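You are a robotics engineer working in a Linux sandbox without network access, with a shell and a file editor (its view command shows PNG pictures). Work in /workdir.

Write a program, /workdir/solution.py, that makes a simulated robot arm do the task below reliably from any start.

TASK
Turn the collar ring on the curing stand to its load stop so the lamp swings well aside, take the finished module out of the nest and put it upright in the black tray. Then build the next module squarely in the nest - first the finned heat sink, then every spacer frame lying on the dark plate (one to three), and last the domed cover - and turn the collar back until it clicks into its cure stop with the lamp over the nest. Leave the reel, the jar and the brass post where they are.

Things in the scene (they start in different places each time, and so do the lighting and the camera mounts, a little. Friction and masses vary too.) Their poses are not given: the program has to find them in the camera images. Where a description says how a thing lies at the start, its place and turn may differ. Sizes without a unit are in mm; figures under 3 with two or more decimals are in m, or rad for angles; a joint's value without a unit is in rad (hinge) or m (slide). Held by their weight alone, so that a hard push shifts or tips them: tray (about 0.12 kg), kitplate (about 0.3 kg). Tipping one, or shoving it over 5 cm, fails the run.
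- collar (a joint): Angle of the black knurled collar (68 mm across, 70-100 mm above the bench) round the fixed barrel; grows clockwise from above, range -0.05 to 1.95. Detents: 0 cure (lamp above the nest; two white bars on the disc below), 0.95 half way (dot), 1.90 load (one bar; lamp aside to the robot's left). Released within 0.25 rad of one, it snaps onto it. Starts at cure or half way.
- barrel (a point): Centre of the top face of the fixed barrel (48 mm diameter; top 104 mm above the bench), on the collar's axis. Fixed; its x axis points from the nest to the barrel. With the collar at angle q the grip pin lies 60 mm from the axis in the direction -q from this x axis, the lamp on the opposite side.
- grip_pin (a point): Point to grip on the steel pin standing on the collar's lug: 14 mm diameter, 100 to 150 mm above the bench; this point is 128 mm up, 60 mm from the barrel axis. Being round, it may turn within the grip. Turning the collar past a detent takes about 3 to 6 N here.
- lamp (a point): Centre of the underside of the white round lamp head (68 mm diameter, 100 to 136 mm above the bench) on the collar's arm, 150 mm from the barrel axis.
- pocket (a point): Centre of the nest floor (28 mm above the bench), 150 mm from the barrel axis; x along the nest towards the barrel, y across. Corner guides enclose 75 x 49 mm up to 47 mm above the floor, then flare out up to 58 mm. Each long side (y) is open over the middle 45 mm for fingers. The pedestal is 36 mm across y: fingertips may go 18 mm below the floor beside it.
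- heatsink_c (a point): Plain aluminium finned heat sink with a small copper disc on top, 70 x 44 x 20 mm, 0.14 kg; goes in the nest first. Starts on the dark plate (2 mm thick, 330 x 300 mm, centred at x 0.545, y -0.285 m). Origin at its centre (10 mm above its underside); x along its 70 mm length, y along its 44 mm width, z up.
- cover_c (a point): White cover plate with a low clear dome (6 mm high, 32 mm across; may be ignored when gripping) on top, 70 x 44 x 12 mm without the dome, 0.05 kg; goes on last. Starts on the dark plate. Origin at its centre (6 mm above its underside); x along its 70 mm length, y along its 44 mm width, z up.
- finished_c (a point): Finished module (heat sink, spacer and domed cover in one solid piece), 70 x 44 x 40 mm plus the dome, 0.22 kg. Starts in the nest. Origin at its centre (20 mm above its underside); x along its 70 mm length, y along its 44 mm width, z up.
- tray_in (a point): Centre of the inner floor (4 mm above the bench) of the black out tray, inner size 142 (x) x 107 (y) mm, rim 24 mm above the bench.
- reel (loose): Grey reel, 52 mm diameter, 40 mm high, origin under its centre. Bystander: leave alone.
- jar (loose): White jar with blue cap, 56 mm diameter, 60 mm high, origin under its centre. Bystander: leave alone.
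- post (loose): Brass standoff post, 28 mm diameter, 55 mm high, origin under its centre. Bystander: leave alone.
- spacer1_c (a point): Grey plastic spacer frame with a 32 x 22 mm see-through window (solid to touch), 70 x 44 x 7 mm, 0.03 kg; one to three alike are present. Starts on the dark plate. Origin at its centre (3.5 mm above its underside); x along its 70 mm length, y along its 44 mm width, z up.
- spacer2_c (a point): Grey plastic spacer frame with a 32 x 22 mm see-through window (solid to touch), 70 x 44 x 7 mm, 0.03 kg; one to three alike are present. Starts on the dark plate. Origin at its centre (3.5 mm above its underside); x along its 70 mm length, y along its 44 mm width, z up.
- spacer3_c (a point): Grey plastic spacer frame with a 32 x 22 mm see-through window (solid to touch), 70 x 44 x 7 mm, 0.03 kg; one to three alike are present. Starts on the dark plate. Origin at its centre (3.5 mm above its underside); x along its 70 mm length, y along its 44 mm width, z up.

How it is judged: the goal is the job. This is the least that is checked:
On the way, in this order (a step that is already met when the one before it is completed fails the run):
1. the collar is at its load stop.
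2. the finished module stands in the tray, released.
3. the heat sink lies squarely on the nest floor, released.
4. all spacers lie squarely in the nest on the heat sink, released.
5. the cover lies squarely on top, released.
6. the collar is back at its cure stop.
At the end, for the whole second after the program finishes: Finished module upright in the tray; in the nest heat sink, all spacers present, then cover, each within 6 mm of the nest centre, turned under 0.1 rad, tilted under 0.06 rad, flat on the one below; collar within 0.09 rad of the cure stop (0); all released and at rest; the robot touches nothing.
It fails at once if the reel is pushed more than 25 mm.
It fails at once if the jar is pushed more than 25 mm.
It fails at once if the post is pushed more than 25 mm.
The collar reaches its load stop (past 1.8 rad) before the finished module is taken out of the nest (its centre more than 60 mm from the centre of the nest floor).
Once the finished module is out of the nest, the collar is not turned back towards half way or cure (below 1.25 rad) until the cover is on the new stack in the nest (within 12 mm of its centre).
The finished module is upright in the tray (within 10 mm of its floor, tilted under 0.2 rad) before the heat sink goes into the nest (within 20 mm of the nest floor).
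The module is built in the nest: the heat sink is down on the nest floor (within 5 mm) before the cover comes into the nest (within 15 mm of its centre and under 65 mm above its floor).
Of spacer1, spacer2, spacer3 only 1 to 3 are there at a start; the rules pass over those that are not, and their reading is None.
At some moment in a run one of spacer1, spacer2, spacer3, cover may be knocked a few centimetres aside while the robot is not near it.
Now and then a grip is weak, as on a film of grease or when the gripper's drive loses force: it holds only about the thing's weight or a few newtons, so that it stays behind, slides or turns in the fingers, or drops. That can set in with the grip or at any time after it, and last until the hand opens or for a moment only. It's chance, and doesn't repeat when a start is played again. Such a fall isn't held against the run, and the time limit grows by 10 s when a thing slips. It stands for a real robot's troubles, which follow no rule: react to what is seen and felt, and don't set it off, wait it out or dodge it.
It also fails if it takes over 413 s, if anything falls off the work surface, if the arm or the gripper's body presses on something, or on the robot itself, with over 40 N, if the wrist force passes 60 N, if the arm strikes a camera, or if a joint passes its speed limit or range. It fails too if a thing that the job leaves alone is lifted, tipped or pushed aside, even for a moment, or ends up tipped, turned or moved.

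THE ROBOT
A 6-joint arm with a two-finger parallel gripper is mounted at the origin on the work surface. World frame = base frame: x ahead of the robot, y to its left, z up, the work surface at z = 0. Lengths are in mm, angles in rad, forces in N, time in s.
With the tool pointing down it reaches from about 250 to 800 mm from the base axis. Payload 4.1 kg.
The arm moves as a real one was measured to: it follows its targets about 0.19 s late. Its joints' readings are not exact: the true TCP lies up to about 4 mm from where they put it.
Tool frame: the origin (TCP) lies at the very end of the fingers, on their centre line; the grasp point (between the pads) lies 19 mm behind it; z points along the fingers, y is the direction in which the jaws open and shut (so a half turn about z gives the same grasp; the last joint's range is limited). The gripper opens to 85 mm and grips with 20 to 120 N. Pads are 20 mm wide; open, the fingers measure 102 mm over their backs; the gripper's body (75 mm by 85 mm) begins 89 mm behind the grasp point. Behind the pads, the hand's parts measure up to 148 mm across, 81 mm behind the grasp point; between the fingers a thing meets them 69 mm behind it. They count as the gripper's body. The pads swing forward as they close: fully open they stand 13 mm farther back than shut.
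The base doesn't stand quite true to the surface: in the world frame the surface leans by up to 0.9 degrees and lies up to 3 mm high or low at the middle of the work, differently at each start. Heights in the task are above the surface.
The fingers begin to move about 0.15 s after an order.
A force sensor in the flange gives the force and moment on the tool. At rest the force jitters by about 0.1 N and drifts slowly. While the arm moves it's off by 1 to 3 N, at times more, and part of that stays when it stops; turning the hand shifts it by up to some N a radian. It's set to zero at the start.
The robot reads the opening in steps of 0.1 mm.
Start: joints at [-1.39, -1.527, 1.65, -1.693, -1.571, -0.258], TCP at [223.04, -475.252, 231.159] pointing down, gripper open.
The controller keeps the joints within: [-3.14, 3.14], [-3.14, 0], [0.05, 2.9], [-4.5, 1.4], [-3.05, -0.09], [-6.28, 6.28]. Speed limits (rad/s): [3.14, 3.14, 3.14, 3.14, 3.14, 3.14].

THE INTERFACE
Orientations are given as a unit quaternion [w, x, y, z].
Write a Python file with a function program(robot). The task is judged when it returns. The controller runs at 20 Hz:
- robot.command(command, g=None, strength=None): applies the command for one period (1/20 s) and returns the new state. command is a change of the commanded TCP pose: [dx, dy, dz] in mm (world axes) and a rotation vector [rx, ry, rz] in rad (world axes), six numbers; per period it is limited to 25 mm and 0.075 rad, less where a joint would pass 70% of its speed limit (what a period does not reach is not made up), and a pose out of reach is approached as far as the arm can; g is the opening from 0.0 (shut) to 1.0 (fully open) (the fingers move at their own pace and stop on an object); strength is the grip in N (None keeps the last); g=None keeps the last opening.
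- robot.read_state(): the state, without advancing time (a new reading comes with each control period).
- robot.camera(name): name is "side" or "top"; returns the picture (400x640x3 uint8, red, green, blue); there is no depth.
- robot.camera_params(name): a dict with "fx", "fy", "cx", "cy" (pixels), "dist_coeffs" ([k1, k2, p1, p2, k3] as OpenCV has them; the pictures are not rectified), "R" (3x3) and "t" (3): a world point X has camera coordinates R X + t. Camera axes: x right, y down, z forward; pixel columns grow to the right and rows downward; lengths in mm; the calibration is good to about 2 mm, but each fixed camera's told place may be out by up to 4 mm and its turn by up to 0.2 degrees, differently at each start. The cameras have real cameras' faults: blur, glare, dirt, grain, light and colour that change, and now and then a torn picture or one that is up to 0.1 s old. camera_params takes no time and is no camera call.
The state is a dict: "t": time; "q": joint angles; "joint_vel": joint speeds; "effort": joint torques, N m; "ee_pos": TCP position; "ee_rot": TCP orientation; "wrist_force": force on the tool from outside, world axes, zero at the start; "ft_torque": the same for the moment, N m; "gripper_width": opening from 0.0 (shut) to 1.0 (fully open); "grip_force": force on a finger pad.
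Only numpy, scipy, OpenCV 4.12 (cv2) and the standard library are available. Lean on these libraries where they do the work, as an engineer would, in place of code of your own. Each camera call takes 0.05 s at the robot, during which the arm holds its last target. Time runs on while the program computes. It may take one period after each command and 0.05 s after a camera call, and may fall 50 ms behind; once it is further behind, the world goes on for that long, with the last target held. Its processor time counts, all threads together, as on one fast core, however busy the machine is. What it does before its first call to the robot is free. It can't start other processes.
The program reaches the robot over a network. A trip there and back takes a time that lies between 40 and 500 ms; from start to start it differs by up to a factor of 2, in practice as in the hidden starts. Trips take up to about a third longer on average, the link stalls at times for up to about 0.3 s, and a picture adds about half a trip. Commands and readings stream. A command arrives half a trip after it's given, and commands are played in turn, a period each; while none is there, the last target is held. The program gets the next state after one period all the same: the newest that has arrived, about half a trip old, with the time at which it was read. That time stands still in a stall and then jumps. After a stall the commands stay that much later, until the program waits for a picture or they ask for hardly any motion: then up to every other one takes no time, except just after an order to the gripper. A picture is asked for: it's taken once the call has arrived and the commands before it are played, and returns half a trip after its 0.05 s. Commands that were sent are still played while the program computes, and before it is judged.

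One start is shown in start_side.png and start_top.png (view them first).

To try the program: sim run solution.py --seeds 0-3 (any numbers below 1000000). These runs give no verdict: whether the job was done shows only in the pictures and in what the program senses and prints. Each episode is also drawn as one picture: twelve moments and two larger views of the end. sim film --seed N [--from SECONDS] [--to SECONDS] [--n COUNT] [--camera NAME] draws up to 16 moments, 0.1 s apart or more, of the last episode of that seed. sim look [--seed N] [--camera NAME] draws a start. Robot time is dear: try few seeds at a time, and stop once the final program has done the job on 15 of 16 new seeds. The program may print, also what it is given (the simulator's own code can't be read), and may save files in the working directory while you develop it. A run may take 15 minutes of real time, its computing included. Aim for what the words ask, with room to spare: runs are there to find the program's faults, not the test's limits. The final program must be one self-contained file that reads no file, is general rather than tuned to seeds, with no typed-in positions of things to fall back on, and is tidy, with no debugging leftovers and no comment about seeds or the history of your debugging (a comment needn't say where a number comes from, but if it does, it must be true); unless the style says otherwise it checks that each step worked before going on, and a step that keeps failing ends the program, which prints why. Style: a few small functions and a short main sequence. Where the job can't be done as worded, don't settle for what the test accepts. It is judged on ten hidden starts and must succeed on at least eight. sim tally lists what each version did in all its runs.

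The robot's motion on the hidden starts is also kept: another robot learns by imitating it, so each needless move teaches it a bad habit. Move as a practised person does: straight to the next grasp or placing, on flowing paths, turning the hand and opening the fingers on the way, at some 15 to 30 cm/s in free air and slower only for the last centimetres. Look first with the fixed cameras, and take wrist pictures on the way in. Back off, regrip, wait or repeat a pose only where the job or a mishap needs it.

View /workdir/start_side.png

View /workdir/start_top.png

```bash
cd /workdir; ls -la; sim --help; sim run --help; sim look --help; sim film --help; nproc; python3 -c "import cv2, scipy; print(cv2.__version__, scipy.__version__)"; python3 -c "import matplotlib"
```

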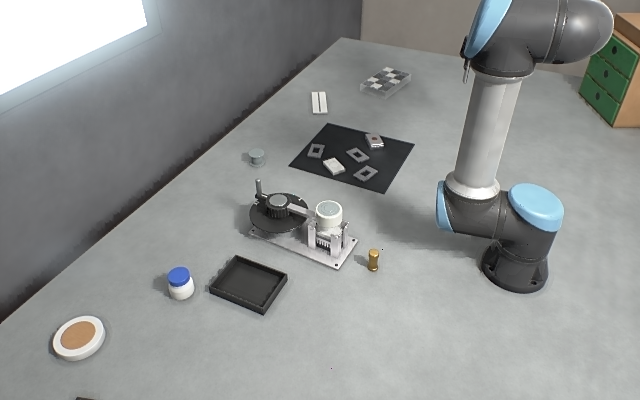

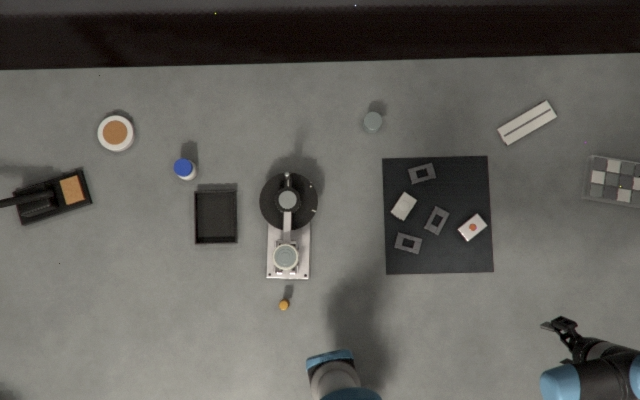

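```text
total 596
drwxr-xr-x  3 agent agent   4096 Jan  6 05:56 .
drwxr-xr-x 23 root  root    4096 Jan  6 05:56 ..
drwxr-xr-x  2 agent agent   4096 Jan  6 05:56 pics
-rw-r--r--  1 agent agent 262921 Jan  1  1970 start_side.png
-rw-r--r--  1 agent agent 329179 Jan  1  1970 start_top.png
usage: sim [-h] {run,look,film,tally} ...

positional arguments:
  {run,look,film,tally}

options:
  -h, --help            show this help message and exit
usage: sim run [-h] [--seeds SEEDS] [--film] program

positional arguments:
  program

options:
  -h, --help     show this help message and exit
  --seeds SEEDS
  --film
usage: sim look [-h] [--seed SEED] [--camera CAMERA]

options:
  -h, --help       show this help message and exit
  --seed SEED
  --camera CAMERA
usage: sim film [-h] [--seed SEED] [--from START] [--to STOP] [--n N]
                [--camera CAMERA]

options:
  -h, --help       show this help message and exit
  --seed SEED
  --from START
  --to STOP
  --n N
  --camera CAMERA
4
4.12.0 1.16.1
Traceback (most recent call last):
  File "<string>", line 1, in <module>
    import matplotlib
ModuleNotFoundError: No module named 'matplotlib'
```

```bash
cd /workdir; sim look --seed 1; sim look --seed 2 --camera top; ls -la pics; sim tally
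mkdir -p dev; cat > dev/grab.py <<'E'
import numpy as np, cv2, pickle, time
def program(robot):
    s=robot.read_state(); print(s)
    d={'s':s}
    for n in ('top','side'):
        d[n+'_p']=robot.camera_params(n); print(d[n+'_p'])
        d[n]=[]
    for i in range(4):
        for n in ('top','side'):
            d[n].append(robot.camera(n)); print(robot.read_state()['t'])
    tag='%08x'%(int(d['top'][0].astype(np.int64).sum()))
    print(tag)
    pickle.dump(d,open('/workdir/dev/g_%s.pkl'%tag,'wb'))
E
sim run dev/grab.py --seeds 0-1; ls dev pics
```

```text
picture: /workdir/pics/look_1.png
picture: /workdir/pics/look_2.png
total 676
drwxr-xr-x 2 agent agent   4096 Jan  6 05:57 .
drwxr-xr-x 3 agent agent   4096 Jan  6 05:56 ..
-rw-r--r-- 1 agent agent 288299 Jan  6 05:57 look_1.png
-rw-r--r-- 1 agent agent 390216 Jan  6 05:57 look_2.png
no runs yet
seed 0: ran (5.09 s)
  peaks (forces smoothed over 0.04 s; joint_speed as a share of its limit): {'wrist_N': 0.02, 'joint_speed': 0.0}
  printed:
    {'t': 0.0, 'q': array([-1.390104, -1.527108,  1.649616, -1.6932  , -1.5708  , -0.25812 ]), 'joint_vel': array([ 0.00178983, -0.00106737, -0.00414802, -0.00189515, -0.00356122,
           -0.00015328]), 'effort': array([-1.34145738e-01, -2.47621178e+01, -2.29871915e+01, -2.55802272e+00,
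           -2.32353898e-03,  1.18461541e-02]), 'ee_pos': array([ 223.0369113 , -475.24664795,  231.1549386 ]), 'ee_rot': array([-3.70376243e-05,  8.44057051e-01, -5.36253384e-01, -3.67778129e-05]), 'wrist_force': array([0., 0., 0.]), 'ft_torque': array([-6.96674228e-05, -9.80242896e-04,  5.92959122e-04]), 'grip_force': 0.0, 'gripper_width': 1.0002576112412178}
    {'fx': 493.22222222222223, 'fy': 493.22222222222223, 'cx': 314.9444444444444, 'cy': 219.16666666666666, 'dist_coeffs': array([0.0107, 0.    , 0.    , 0.    , 0.    ]), 'R': array([[-0.00592932, -0.99996139, -0.00648541],
           [-0.99638342,  0.0064576 , -0.08472528],
           [ 0.08476389,  0.0059596 , -0.99638324]]), 't': array([  32.36399684,  539.56202075, 1335.79968738])}
    {'fx': 485.0, 'fy': 485.0, 'cx': 310.5, 'cy': 179.0, 'dist_coeffs': array([ 0.16, -0.22,  0.  ,  0.  ,  0.  ]), 'R': array([[-0.88948745, -0.45683385,  0.01071912],
           [-0.29169715,  0.54958578, -0.78285902],
           [ 0.35174542, -0.69947001, -0.62210679]]), 't': array([ 487.7963355 ,  218.01911009, 1219.9164239 ])}
    0.3167
    0.8167
    1.25
    1.7167
    2.225
    2.6917
    3.125
    3.6167
    044ba218
seed 1: ran (4.34 s)
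  peaks (forces smoothed over 0.04 s; joint_speed as a share of its limit): {'wrist_N': 0.02, 'joint_speed': 0.0}
  printed:
    {'t': 0.0, 'q': array([-1.390104, -1.527096,  1.649604, -1.693212, -1.5708  , -0.258096]), 'joint_vel': array([-0.00087084,  0.00067152, -0.00372638,  0.00062961,  0.00377609,
            0.00306955]), 'effort': array([  0.32580878, -25.07658877, -22.94152135,  -2.54155619,
             0.05343386,   0.02762035]), 'ee_pos': array([ 223.03849231, -475.25530228,  231.15591546]), 'ee_rot': array([-3.26335623e-05,  8.44050616e-01, -5.36263512e-01, -3.27029507e-05]), 'wrist_force': array([0., 0., 0.]), 'ft_torque': array([0.01136157, 0.00757394, 0.00428117]), 'grip_force': 0.0, 'gripper_width': 1.0002576112412178}
    {'fx': 493.22222222222223, 'fy': 493.22222222222223, 'cx': 314.9444444444444, 'cy': 219.16666666666666, 'dist_coeffs': array([0.0107, 0.    , 0.    , 0.    , 0.    ]), 'R': array([[-2.02024998e-02, -9.99795690e-01, -6.61204672e-04],
           [-9.96509694e-01,  2.01896687e-02, -8.09988120e-02],
           [ 8.09956126e-02, -9.77481620e-04, -9.96713979e-01]]), 't': array([  52.91362502,  537.43694369, 1359.0701395 ])}
    {'fx': 485.0, 'fy': 485.0, 'cx': 310.5, 'cy': 179.0, 'dist_coeffs': array([ 0.16, -0.22,  0.  ,  0.  ,  0.  ]), 'R': array([[-0.90219811, -0.43127839, -0.00612465],
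           [-0.26556111,  0.5666087 , -0.78002044],
           [ 0.33987624, -0.7021065 , -0.62572407]]), 't': array([ 499.53382022,  193.75412063, 1244.32359266])}
    0.275
    0.6083
    0.95
    1.325
    1.7667
    2.1083
    2.5083
    2.875
    04d8e760
2 run
dev:
g_044ba218.pkl
g_04d8e760.pkl
grab.py

pics:
look_1.png
look_2.png
```

View /workdir/pics/look_1.png

View /workdir/pics/look_2.png

```bash
cd /workdir; cat > dev/v.py <<'E'
import pickle,cv2,numpy as np,sys
for k,f in enumerate(['044ba218','04d8e760']):
    d=pickle.load(open(f'dev/g_{f}.pkl','rb'))
    a=d['top'][0][130:320,160:520,::-1]; b=d['side'][0][110:320,160:440,::-1]
    cv2.imwrite(f'dev/t{k}.png',cv2.resize(a,None,fx=4,fy=4,interpolation=cv2.INTER_CUBIC))
    cv2.imwrite(f'dev/s{k}.png',cv2.resize(b,None,fx=5,fy=5,interpolation=cv2.INTER_CUBIC))
E
python3 dev/v.py
```

View /workdir/dev/t0.png

View /workdir/dev/s0.png

View /workdir/dev/t1.png

View /workdir/dev/s1.png

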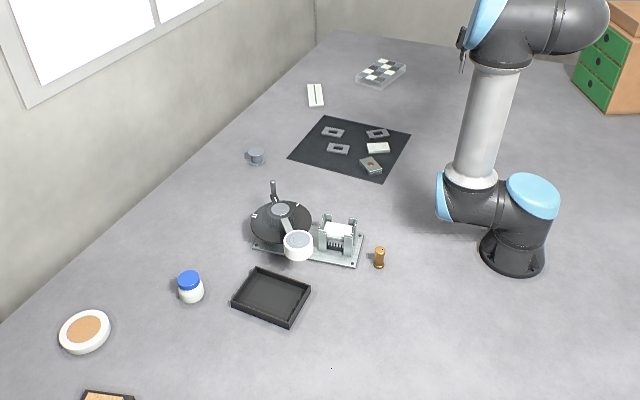

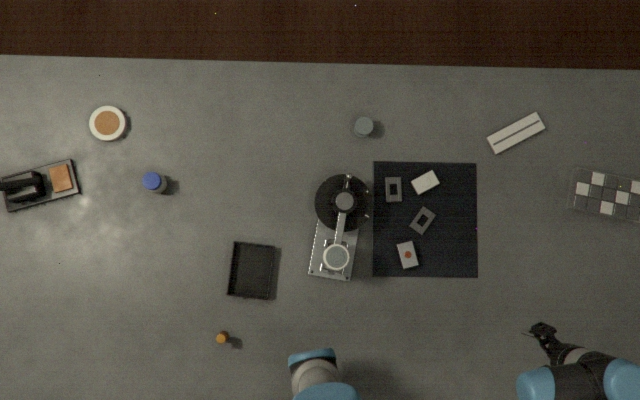

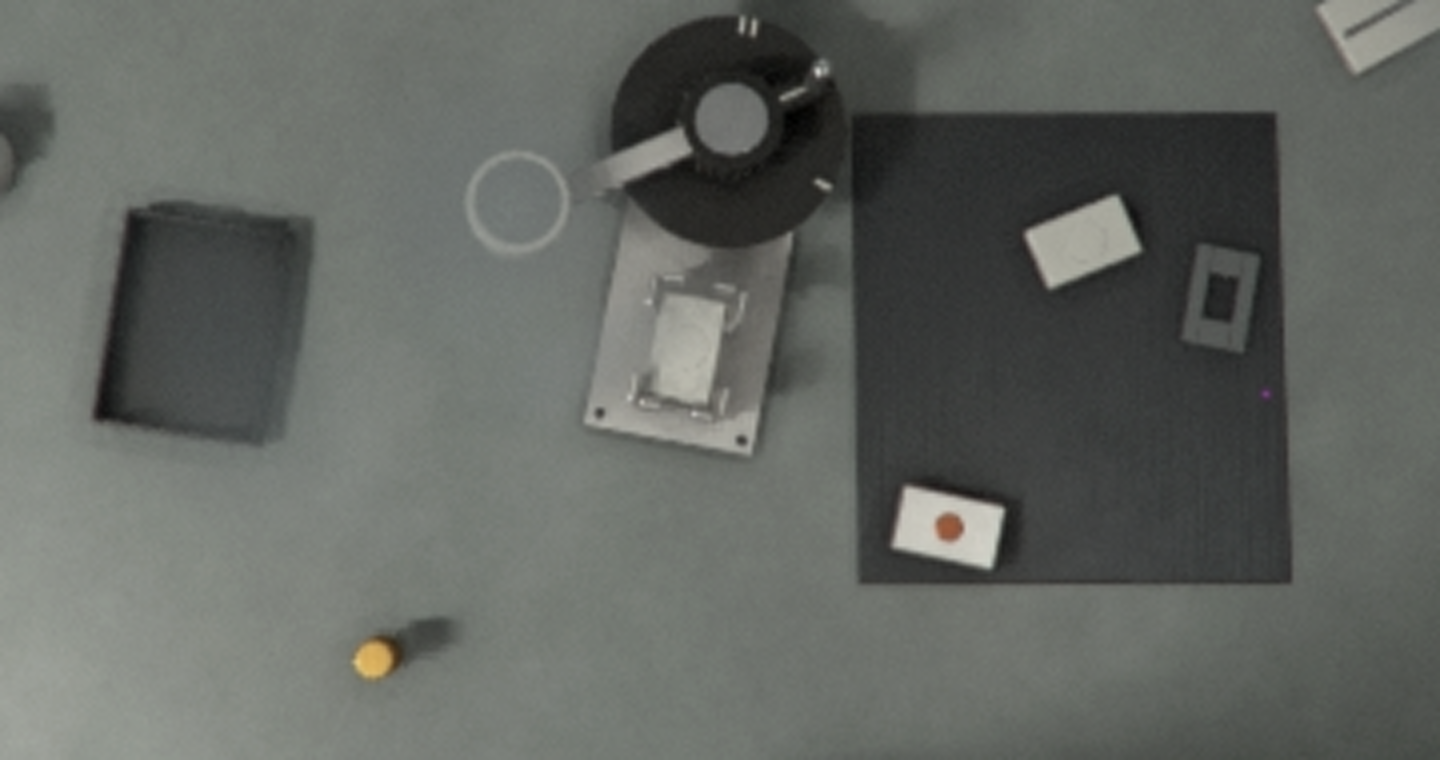

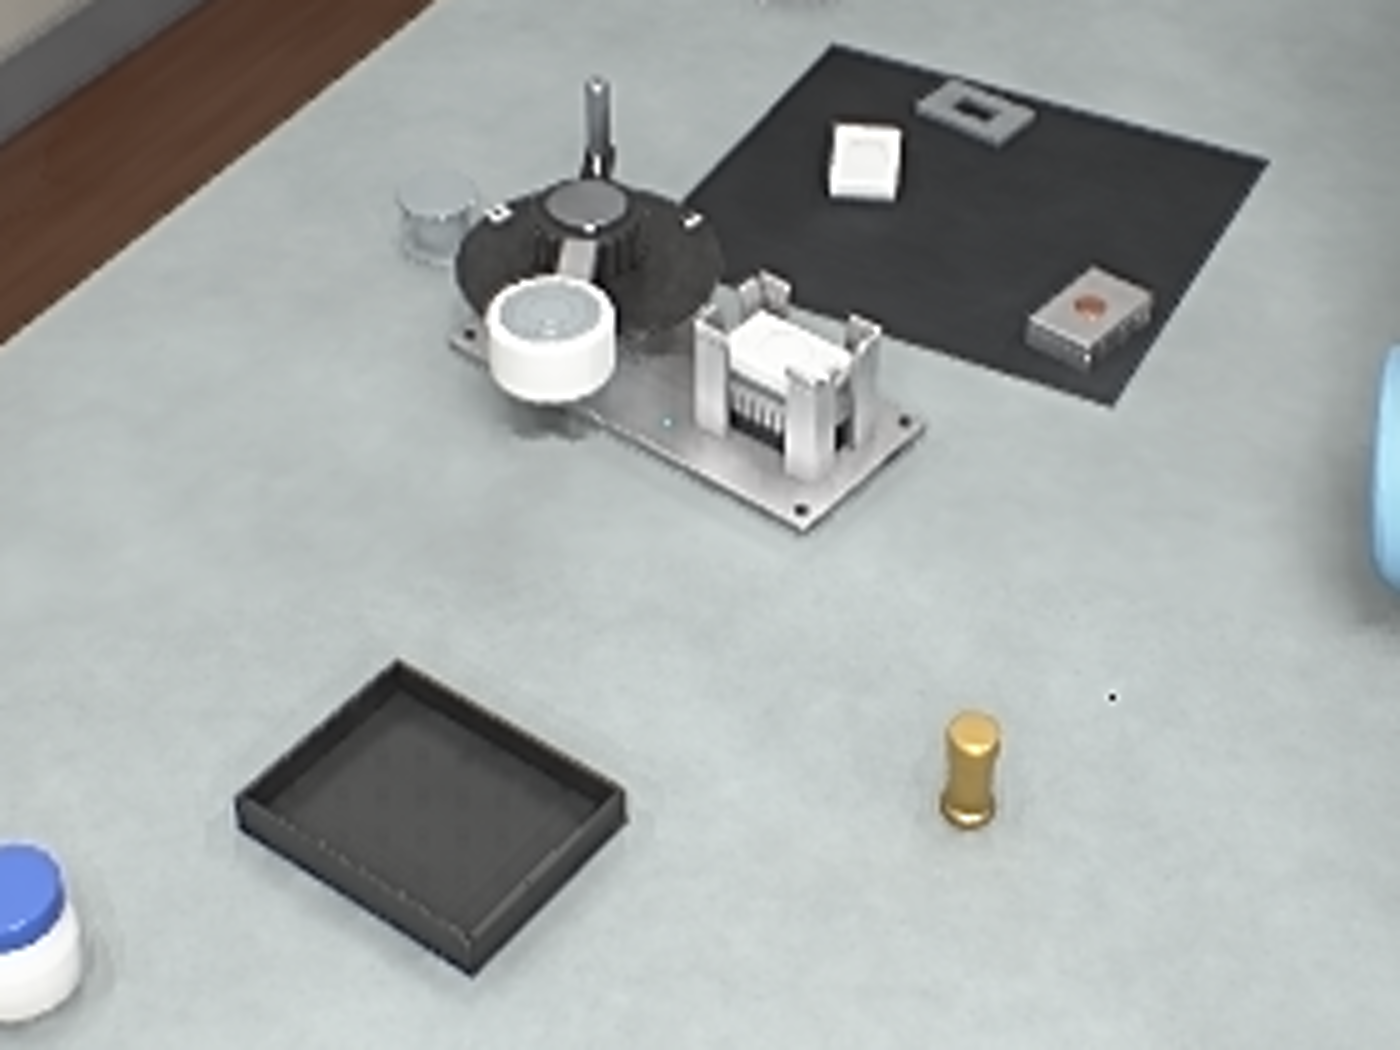

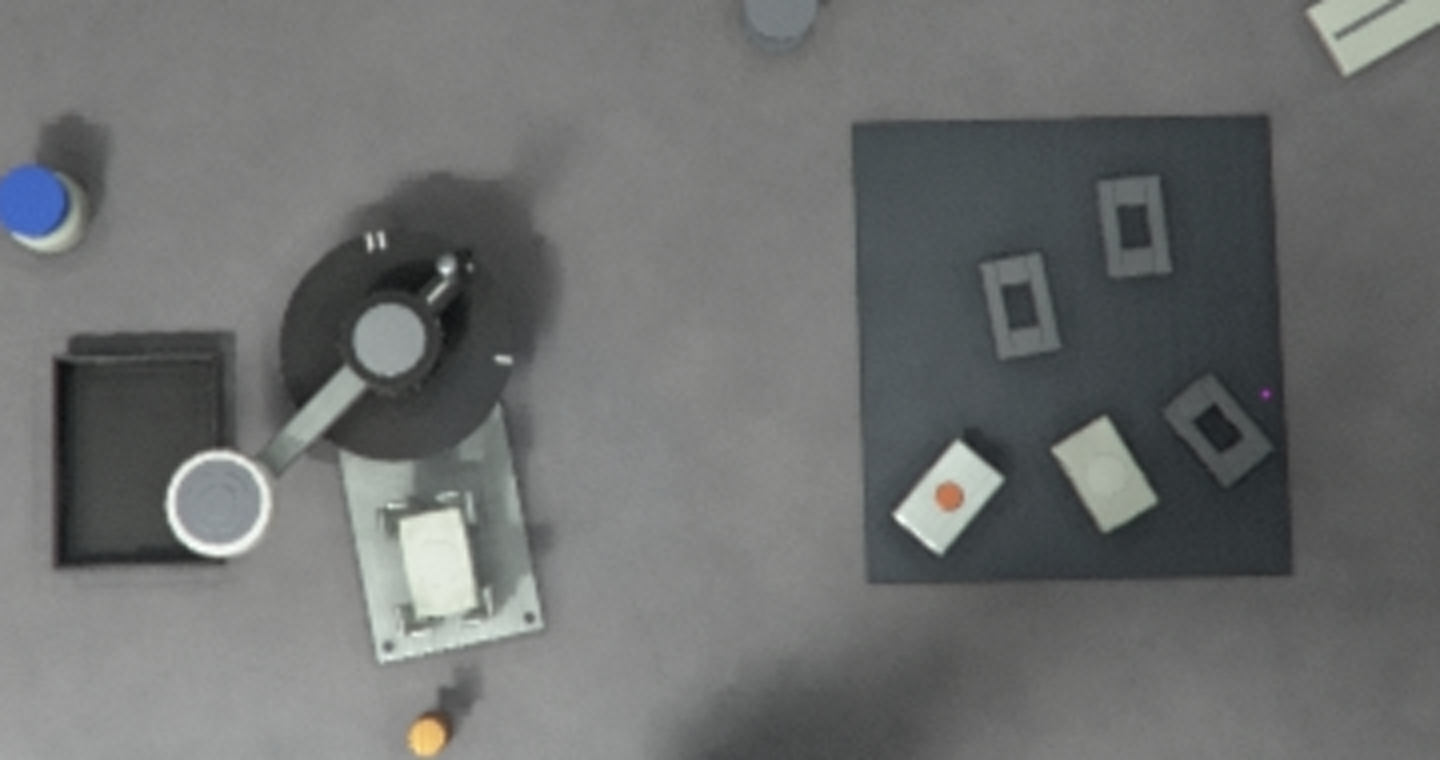

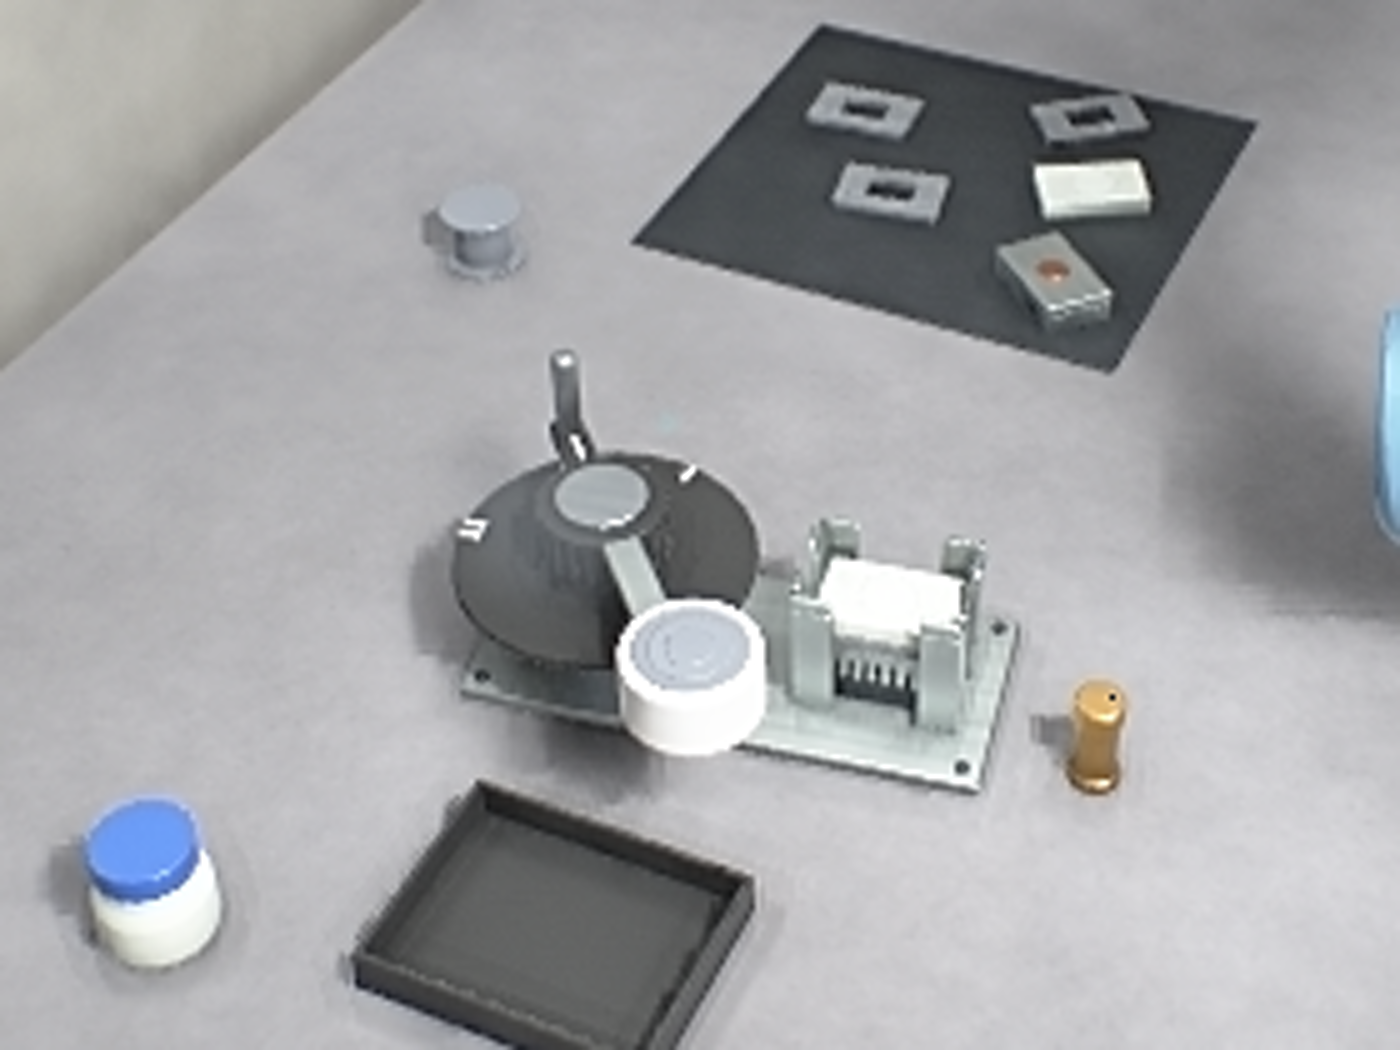

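```bash
cd /workdir; rm dev/g_*.pkl; cat > dev/grab.py <<'E'
import numpy as np, pickle, os
def program(robot):
    d={}
    for n in ('top','side'):
        d[n+'_p']=robot.camera_params(n)
        d[n]=robot.camera(n)
    tag='%.3f'%(d['top_p']['t'][0])
    print(tag, robot.read_state()['t'])
    pickle.dump(d,open('/workdir/dev/g_%s.pkl'%tag,'wb'))
E
sim run dev/grab.py --seeds 0-15 > dev/grab.log; python3 - <<'E'
import re,os
t=open('/workdir/dev/grab.log').read()
for s,tag,tt in re.findall(r'seed (\d+):.*?printed:\s+(\S+) (\S+)',t,re.S):
    os.rename(f'/workdir/dev/g_{tag}.pkl',f'/workdir/dev/s{s}.pkl'); print(s,tag,tt)
E
cat > dev/v.py <<'E'
import pickle,cv2,numpy as np,sys
T=[];S=[]
for k in range(16):
    d=pickle.load(open(f'dev/s{k}.pkl','rb'))
    T.append(d['top'][90:350,120:540,::-1]); S.append(d['side'][90:350,80:500,::-1])
    if k<4:
      for n in ('top','side'):
        p=d[n+'_p']; print(n,-p['R'].T@p['t'])
for n,A in (('T',T),('S',S)):
    cv2.imwrite(f'dev/{n}.png',np.vstack([np.hstack(A[i*4:i*4+4]) for i in range(4)]))
E
python3 dev/v.py
```

View /workdir/dev/T.png

View /workdir/dev/S.png

```text
0 32.364 0.8167
1 52.914 0.6083
2 20.520 0.65
3 44.657 0.525
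4 41.879 0.9083
5 39.541 0.875
6 20.316 0.5083
7 38.670 0.7417
8 9.099 0.6083
9 49.687 0.6667
10 12.396 0.6167
11 55.008 0.725
12 28.146 0.6583
13 46.182 0.525
14 19.862 0.65
15 46.437 0.5083
top [ 424.57497218   20.91764618 1376.89286163]
side [ 68.38425272 956.31663238 924.36776837]
top [ 426.55139311   43.3806065  1398.17094672]
side [ 79.21600353 979.30305225 932.79486315]
top [ 415.16741356   45.57639838 1399.27143244]
side [ 60.86594002 971.31673512 957.39360846]
top [ 411.28753118   37.17718949 1397.4425213 ]
side [ 34.17294256 982.0056641  908.14090005]
```

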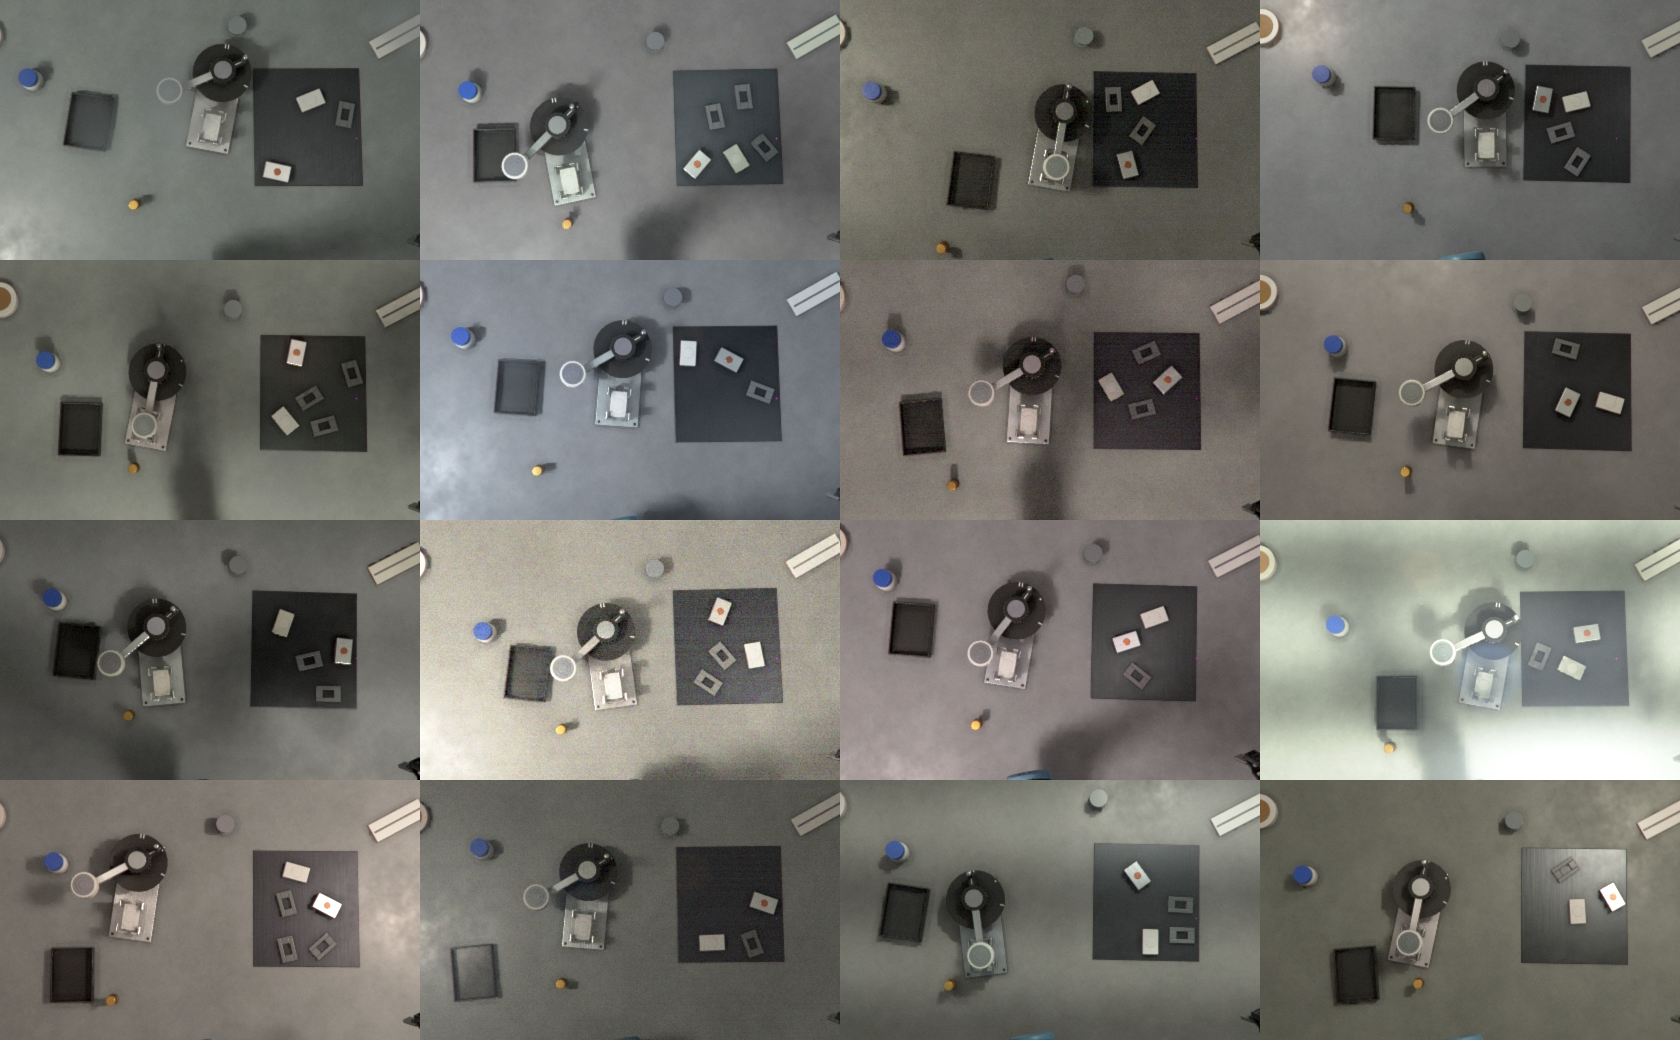

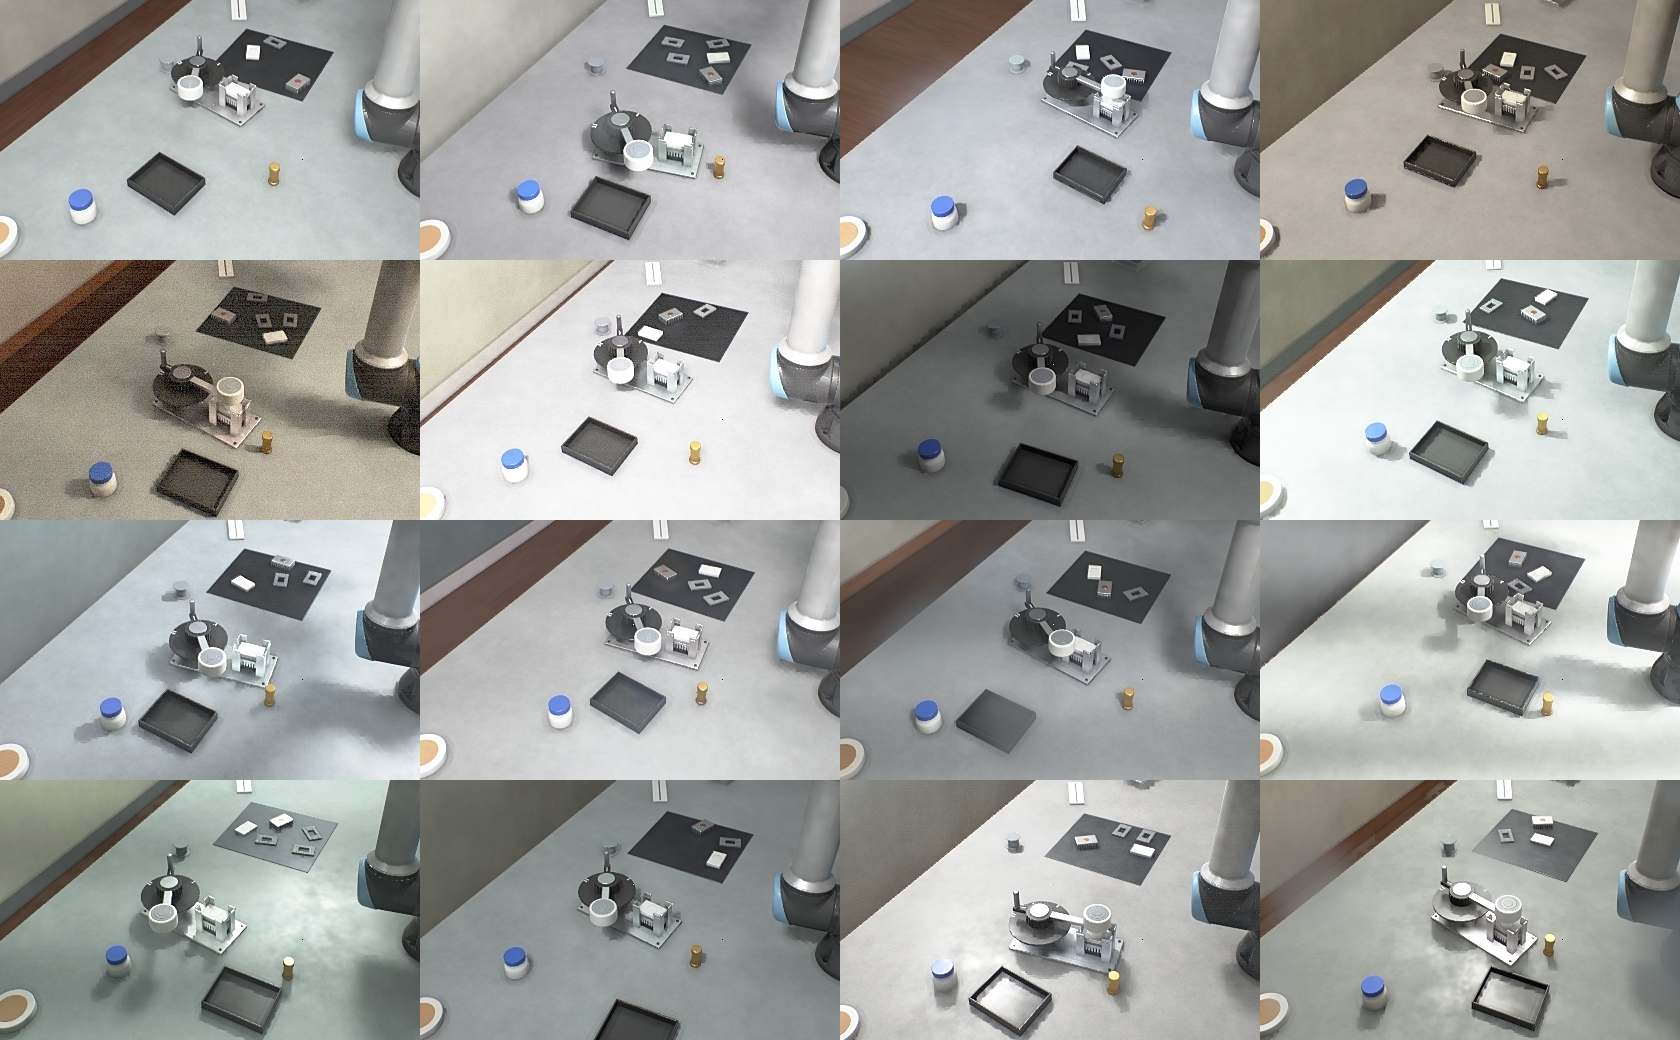

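```bash
cd /workdir; cat > dev/c.py <<'E'
import numpy as np, cv2, pickle
class Cam:
    def __init__(s,p):
        s.p=p; s.R=np.array(p['R']); s.t=np.array(p['t']); s.C=-s.R.T@s.t
    def proj(s,X):
        p=s.p; c=np.asarray(X,float)@s.R.T+s.t; u=c[...,:2]/c[...,2:]; r=(u**2).sum(-1,keepdims=True); k=p['dist_coeffs']
        return u*(1+k[0]*r+k[1]*r*r)*[p['fx'],p['fy']]+[p['cx'],p['cy']]
    def ray(s,uv):
        p=s.p; K=np.array([[p['fx'],0,p['cx']],[0,p['fy'],p['cy']],[0,0,1]])
        n=cv2.undistortPoints(np.array([[uv]],float),K,np.array(p['dist_coeffs']))[0,0]
        return s.R.T@np.r_[n,1]
    def at(s,uv,z):
        d=s.ray(uv); return s.C+d*(z-s.C[2])/d[2]
def load(k):
    d=pickle.load(open(f'/workdir/dev/s{k}.pkl','rb')); return d,Cam(d['top_p']),Cam(d['side_p'])
def tri(a,ua,b,ub):
    da,db=a.ray(ua),b.ray(ub); l=np.linalg.lstsq(np.c_[da,-db],b.C-a.C,rcond=None)[0]
    return a.C+da*l[0], b.C+db*l[1]
E
cat > dev/m.py <<'E'
from c import *
np.set_printoptions(precision=1,suppress=True)
T=lambda x,y:((x+.5)/4-.5+160,(y+.5)/4-.5+130); S=lambda x,y:((x+.5)/5-.5+160,(y+.5)/5-.5+110)
for k,L in ((0,dict(barrel=((731,119),(586,203)),lamp=((517,201),(551,308)),b1=((599,413),(800,510)),b2=((741,440),(904,420)),c1=((585,424),(804,527)),c2=((752,455),(926,426)),mark2=((748,26),(498,212)),mark1=((823,184),(692,219)),mod=((688,348),(790,350)),pin=((821,69),(596,82)),p1=((859,582),(1113,406)),p2=((1292,582),(1269,161)),p3=((1275,113),(833,44)),tr=((95,419),(472,938)))),
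 (1,dict(barrel=((388,340),(601,495)),lamp=((219,502),(691,645)),b1=((388,647),(962,767)),b2=((529,618),(998,628)),c1=((379,662),(977,786)),c2=((544,628),(1020,622)),mark2=((375,240),(472,529)),mark1=((504,359),(688,473)),mod=((440,562),(890,595)),pin=((447,266),(564,358)),p1=((867,582),(1111,372)),p2=((1293,574),(1257,122)),p3=((1268,115),(822,25)),p4=((852,124),(632,242))))):
    d,a,b=load(k)
    for n,(u,v) in L.items(): print(k,n,*tri(a,T(*u),b,S(*v)))
    if k==1: print(b.at(S(482,677),8), b.at(S(463,688),8))
E
cd dev; python3 m.py
```

```text
0 barrel [690.2 -44.4  99.8] [685.3 -46.7  98.9]
0 lamp [630.6  94.  137.4] [624.8  91.3 136.2]
0 b1 [503.   44.8   6.6] [497.8  42.7   6.2]
0 b2 [483.6 -53.7   6.6] [478.5 -55.6   6.5]
0 c1 [495.5  54.6   4.9] [490.4  52.6   4.5]
0 c2 [473.4 -61.6   0.2] [467.6 -63.7   0.1]
0 mark2 [762.3 -58.6  60.5] [757.4 -60.9  59.3]
0 mark1 [ 653.5 -107.9   60.4] [ 648.7 -110.    59.8]
0 mod [542.8 -15.8  64.1] [536.  -18.6  63.5]
0 pin [712.3 -99.3 146.1] [ 708.3 -101.1  145.4]
0 p1 [ 384.8 -135.2   -4.3] [ 378.5 -137.3   -3.9]
0 p2 [ 383.2 -436.5   -8.7] [ 379.  -437.8   -8.2]
0 p3 [ 714.2 -436.1   -9.2] [ 708.7 -438.3   -9.7]
0 tr [499.9 390.2  26.6] [493.4 387.1  25.4]
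1 barrel [546.4 195.  108.3] [545.8 194.7 108.2]
1 lamp [442.2 299.1 143.1] [441.6 298.8 143. ]
1 b1 [341.1 207.9  17.6] [340.8 207.8  17.6]
1 b2 [359.  109.8  16.6] [359.2 109.9  16.6]
1 c1 [330.7 214.4  15.6] [330.2 214.3  15.7]
1 c2 [351.8  99.6  15. ] [350.9  99.2  15. ]
1 mark2 [618.7 207.9  67.5] [617.2 207.2  67.3]
1 mark1 [535.7 121.4  67.9] [534.8 121.   67.8]
1 mod [400.1 165.9  73.5] [398.8 165.4  73.5]
1 pin [589.  151.9 151.1] [588.4 151.6 151. ]
1 p1 [ 378.8 -126.8    8.1] [ 377.8 -127.2    8.2]
1 p2 [ 378.5 -424.9    7.6] [ 377.1 -425.4    7.7]
1 p3 [ 705.2 -424.3    2.6] [ 702.3 -425.5    2.4]
1 p4 [ 704.6 -126.4    4.1] [ 702.4 -127.4    3.8]
[591.6 248.9   8. ] [596.5 259.7   8. ]
```

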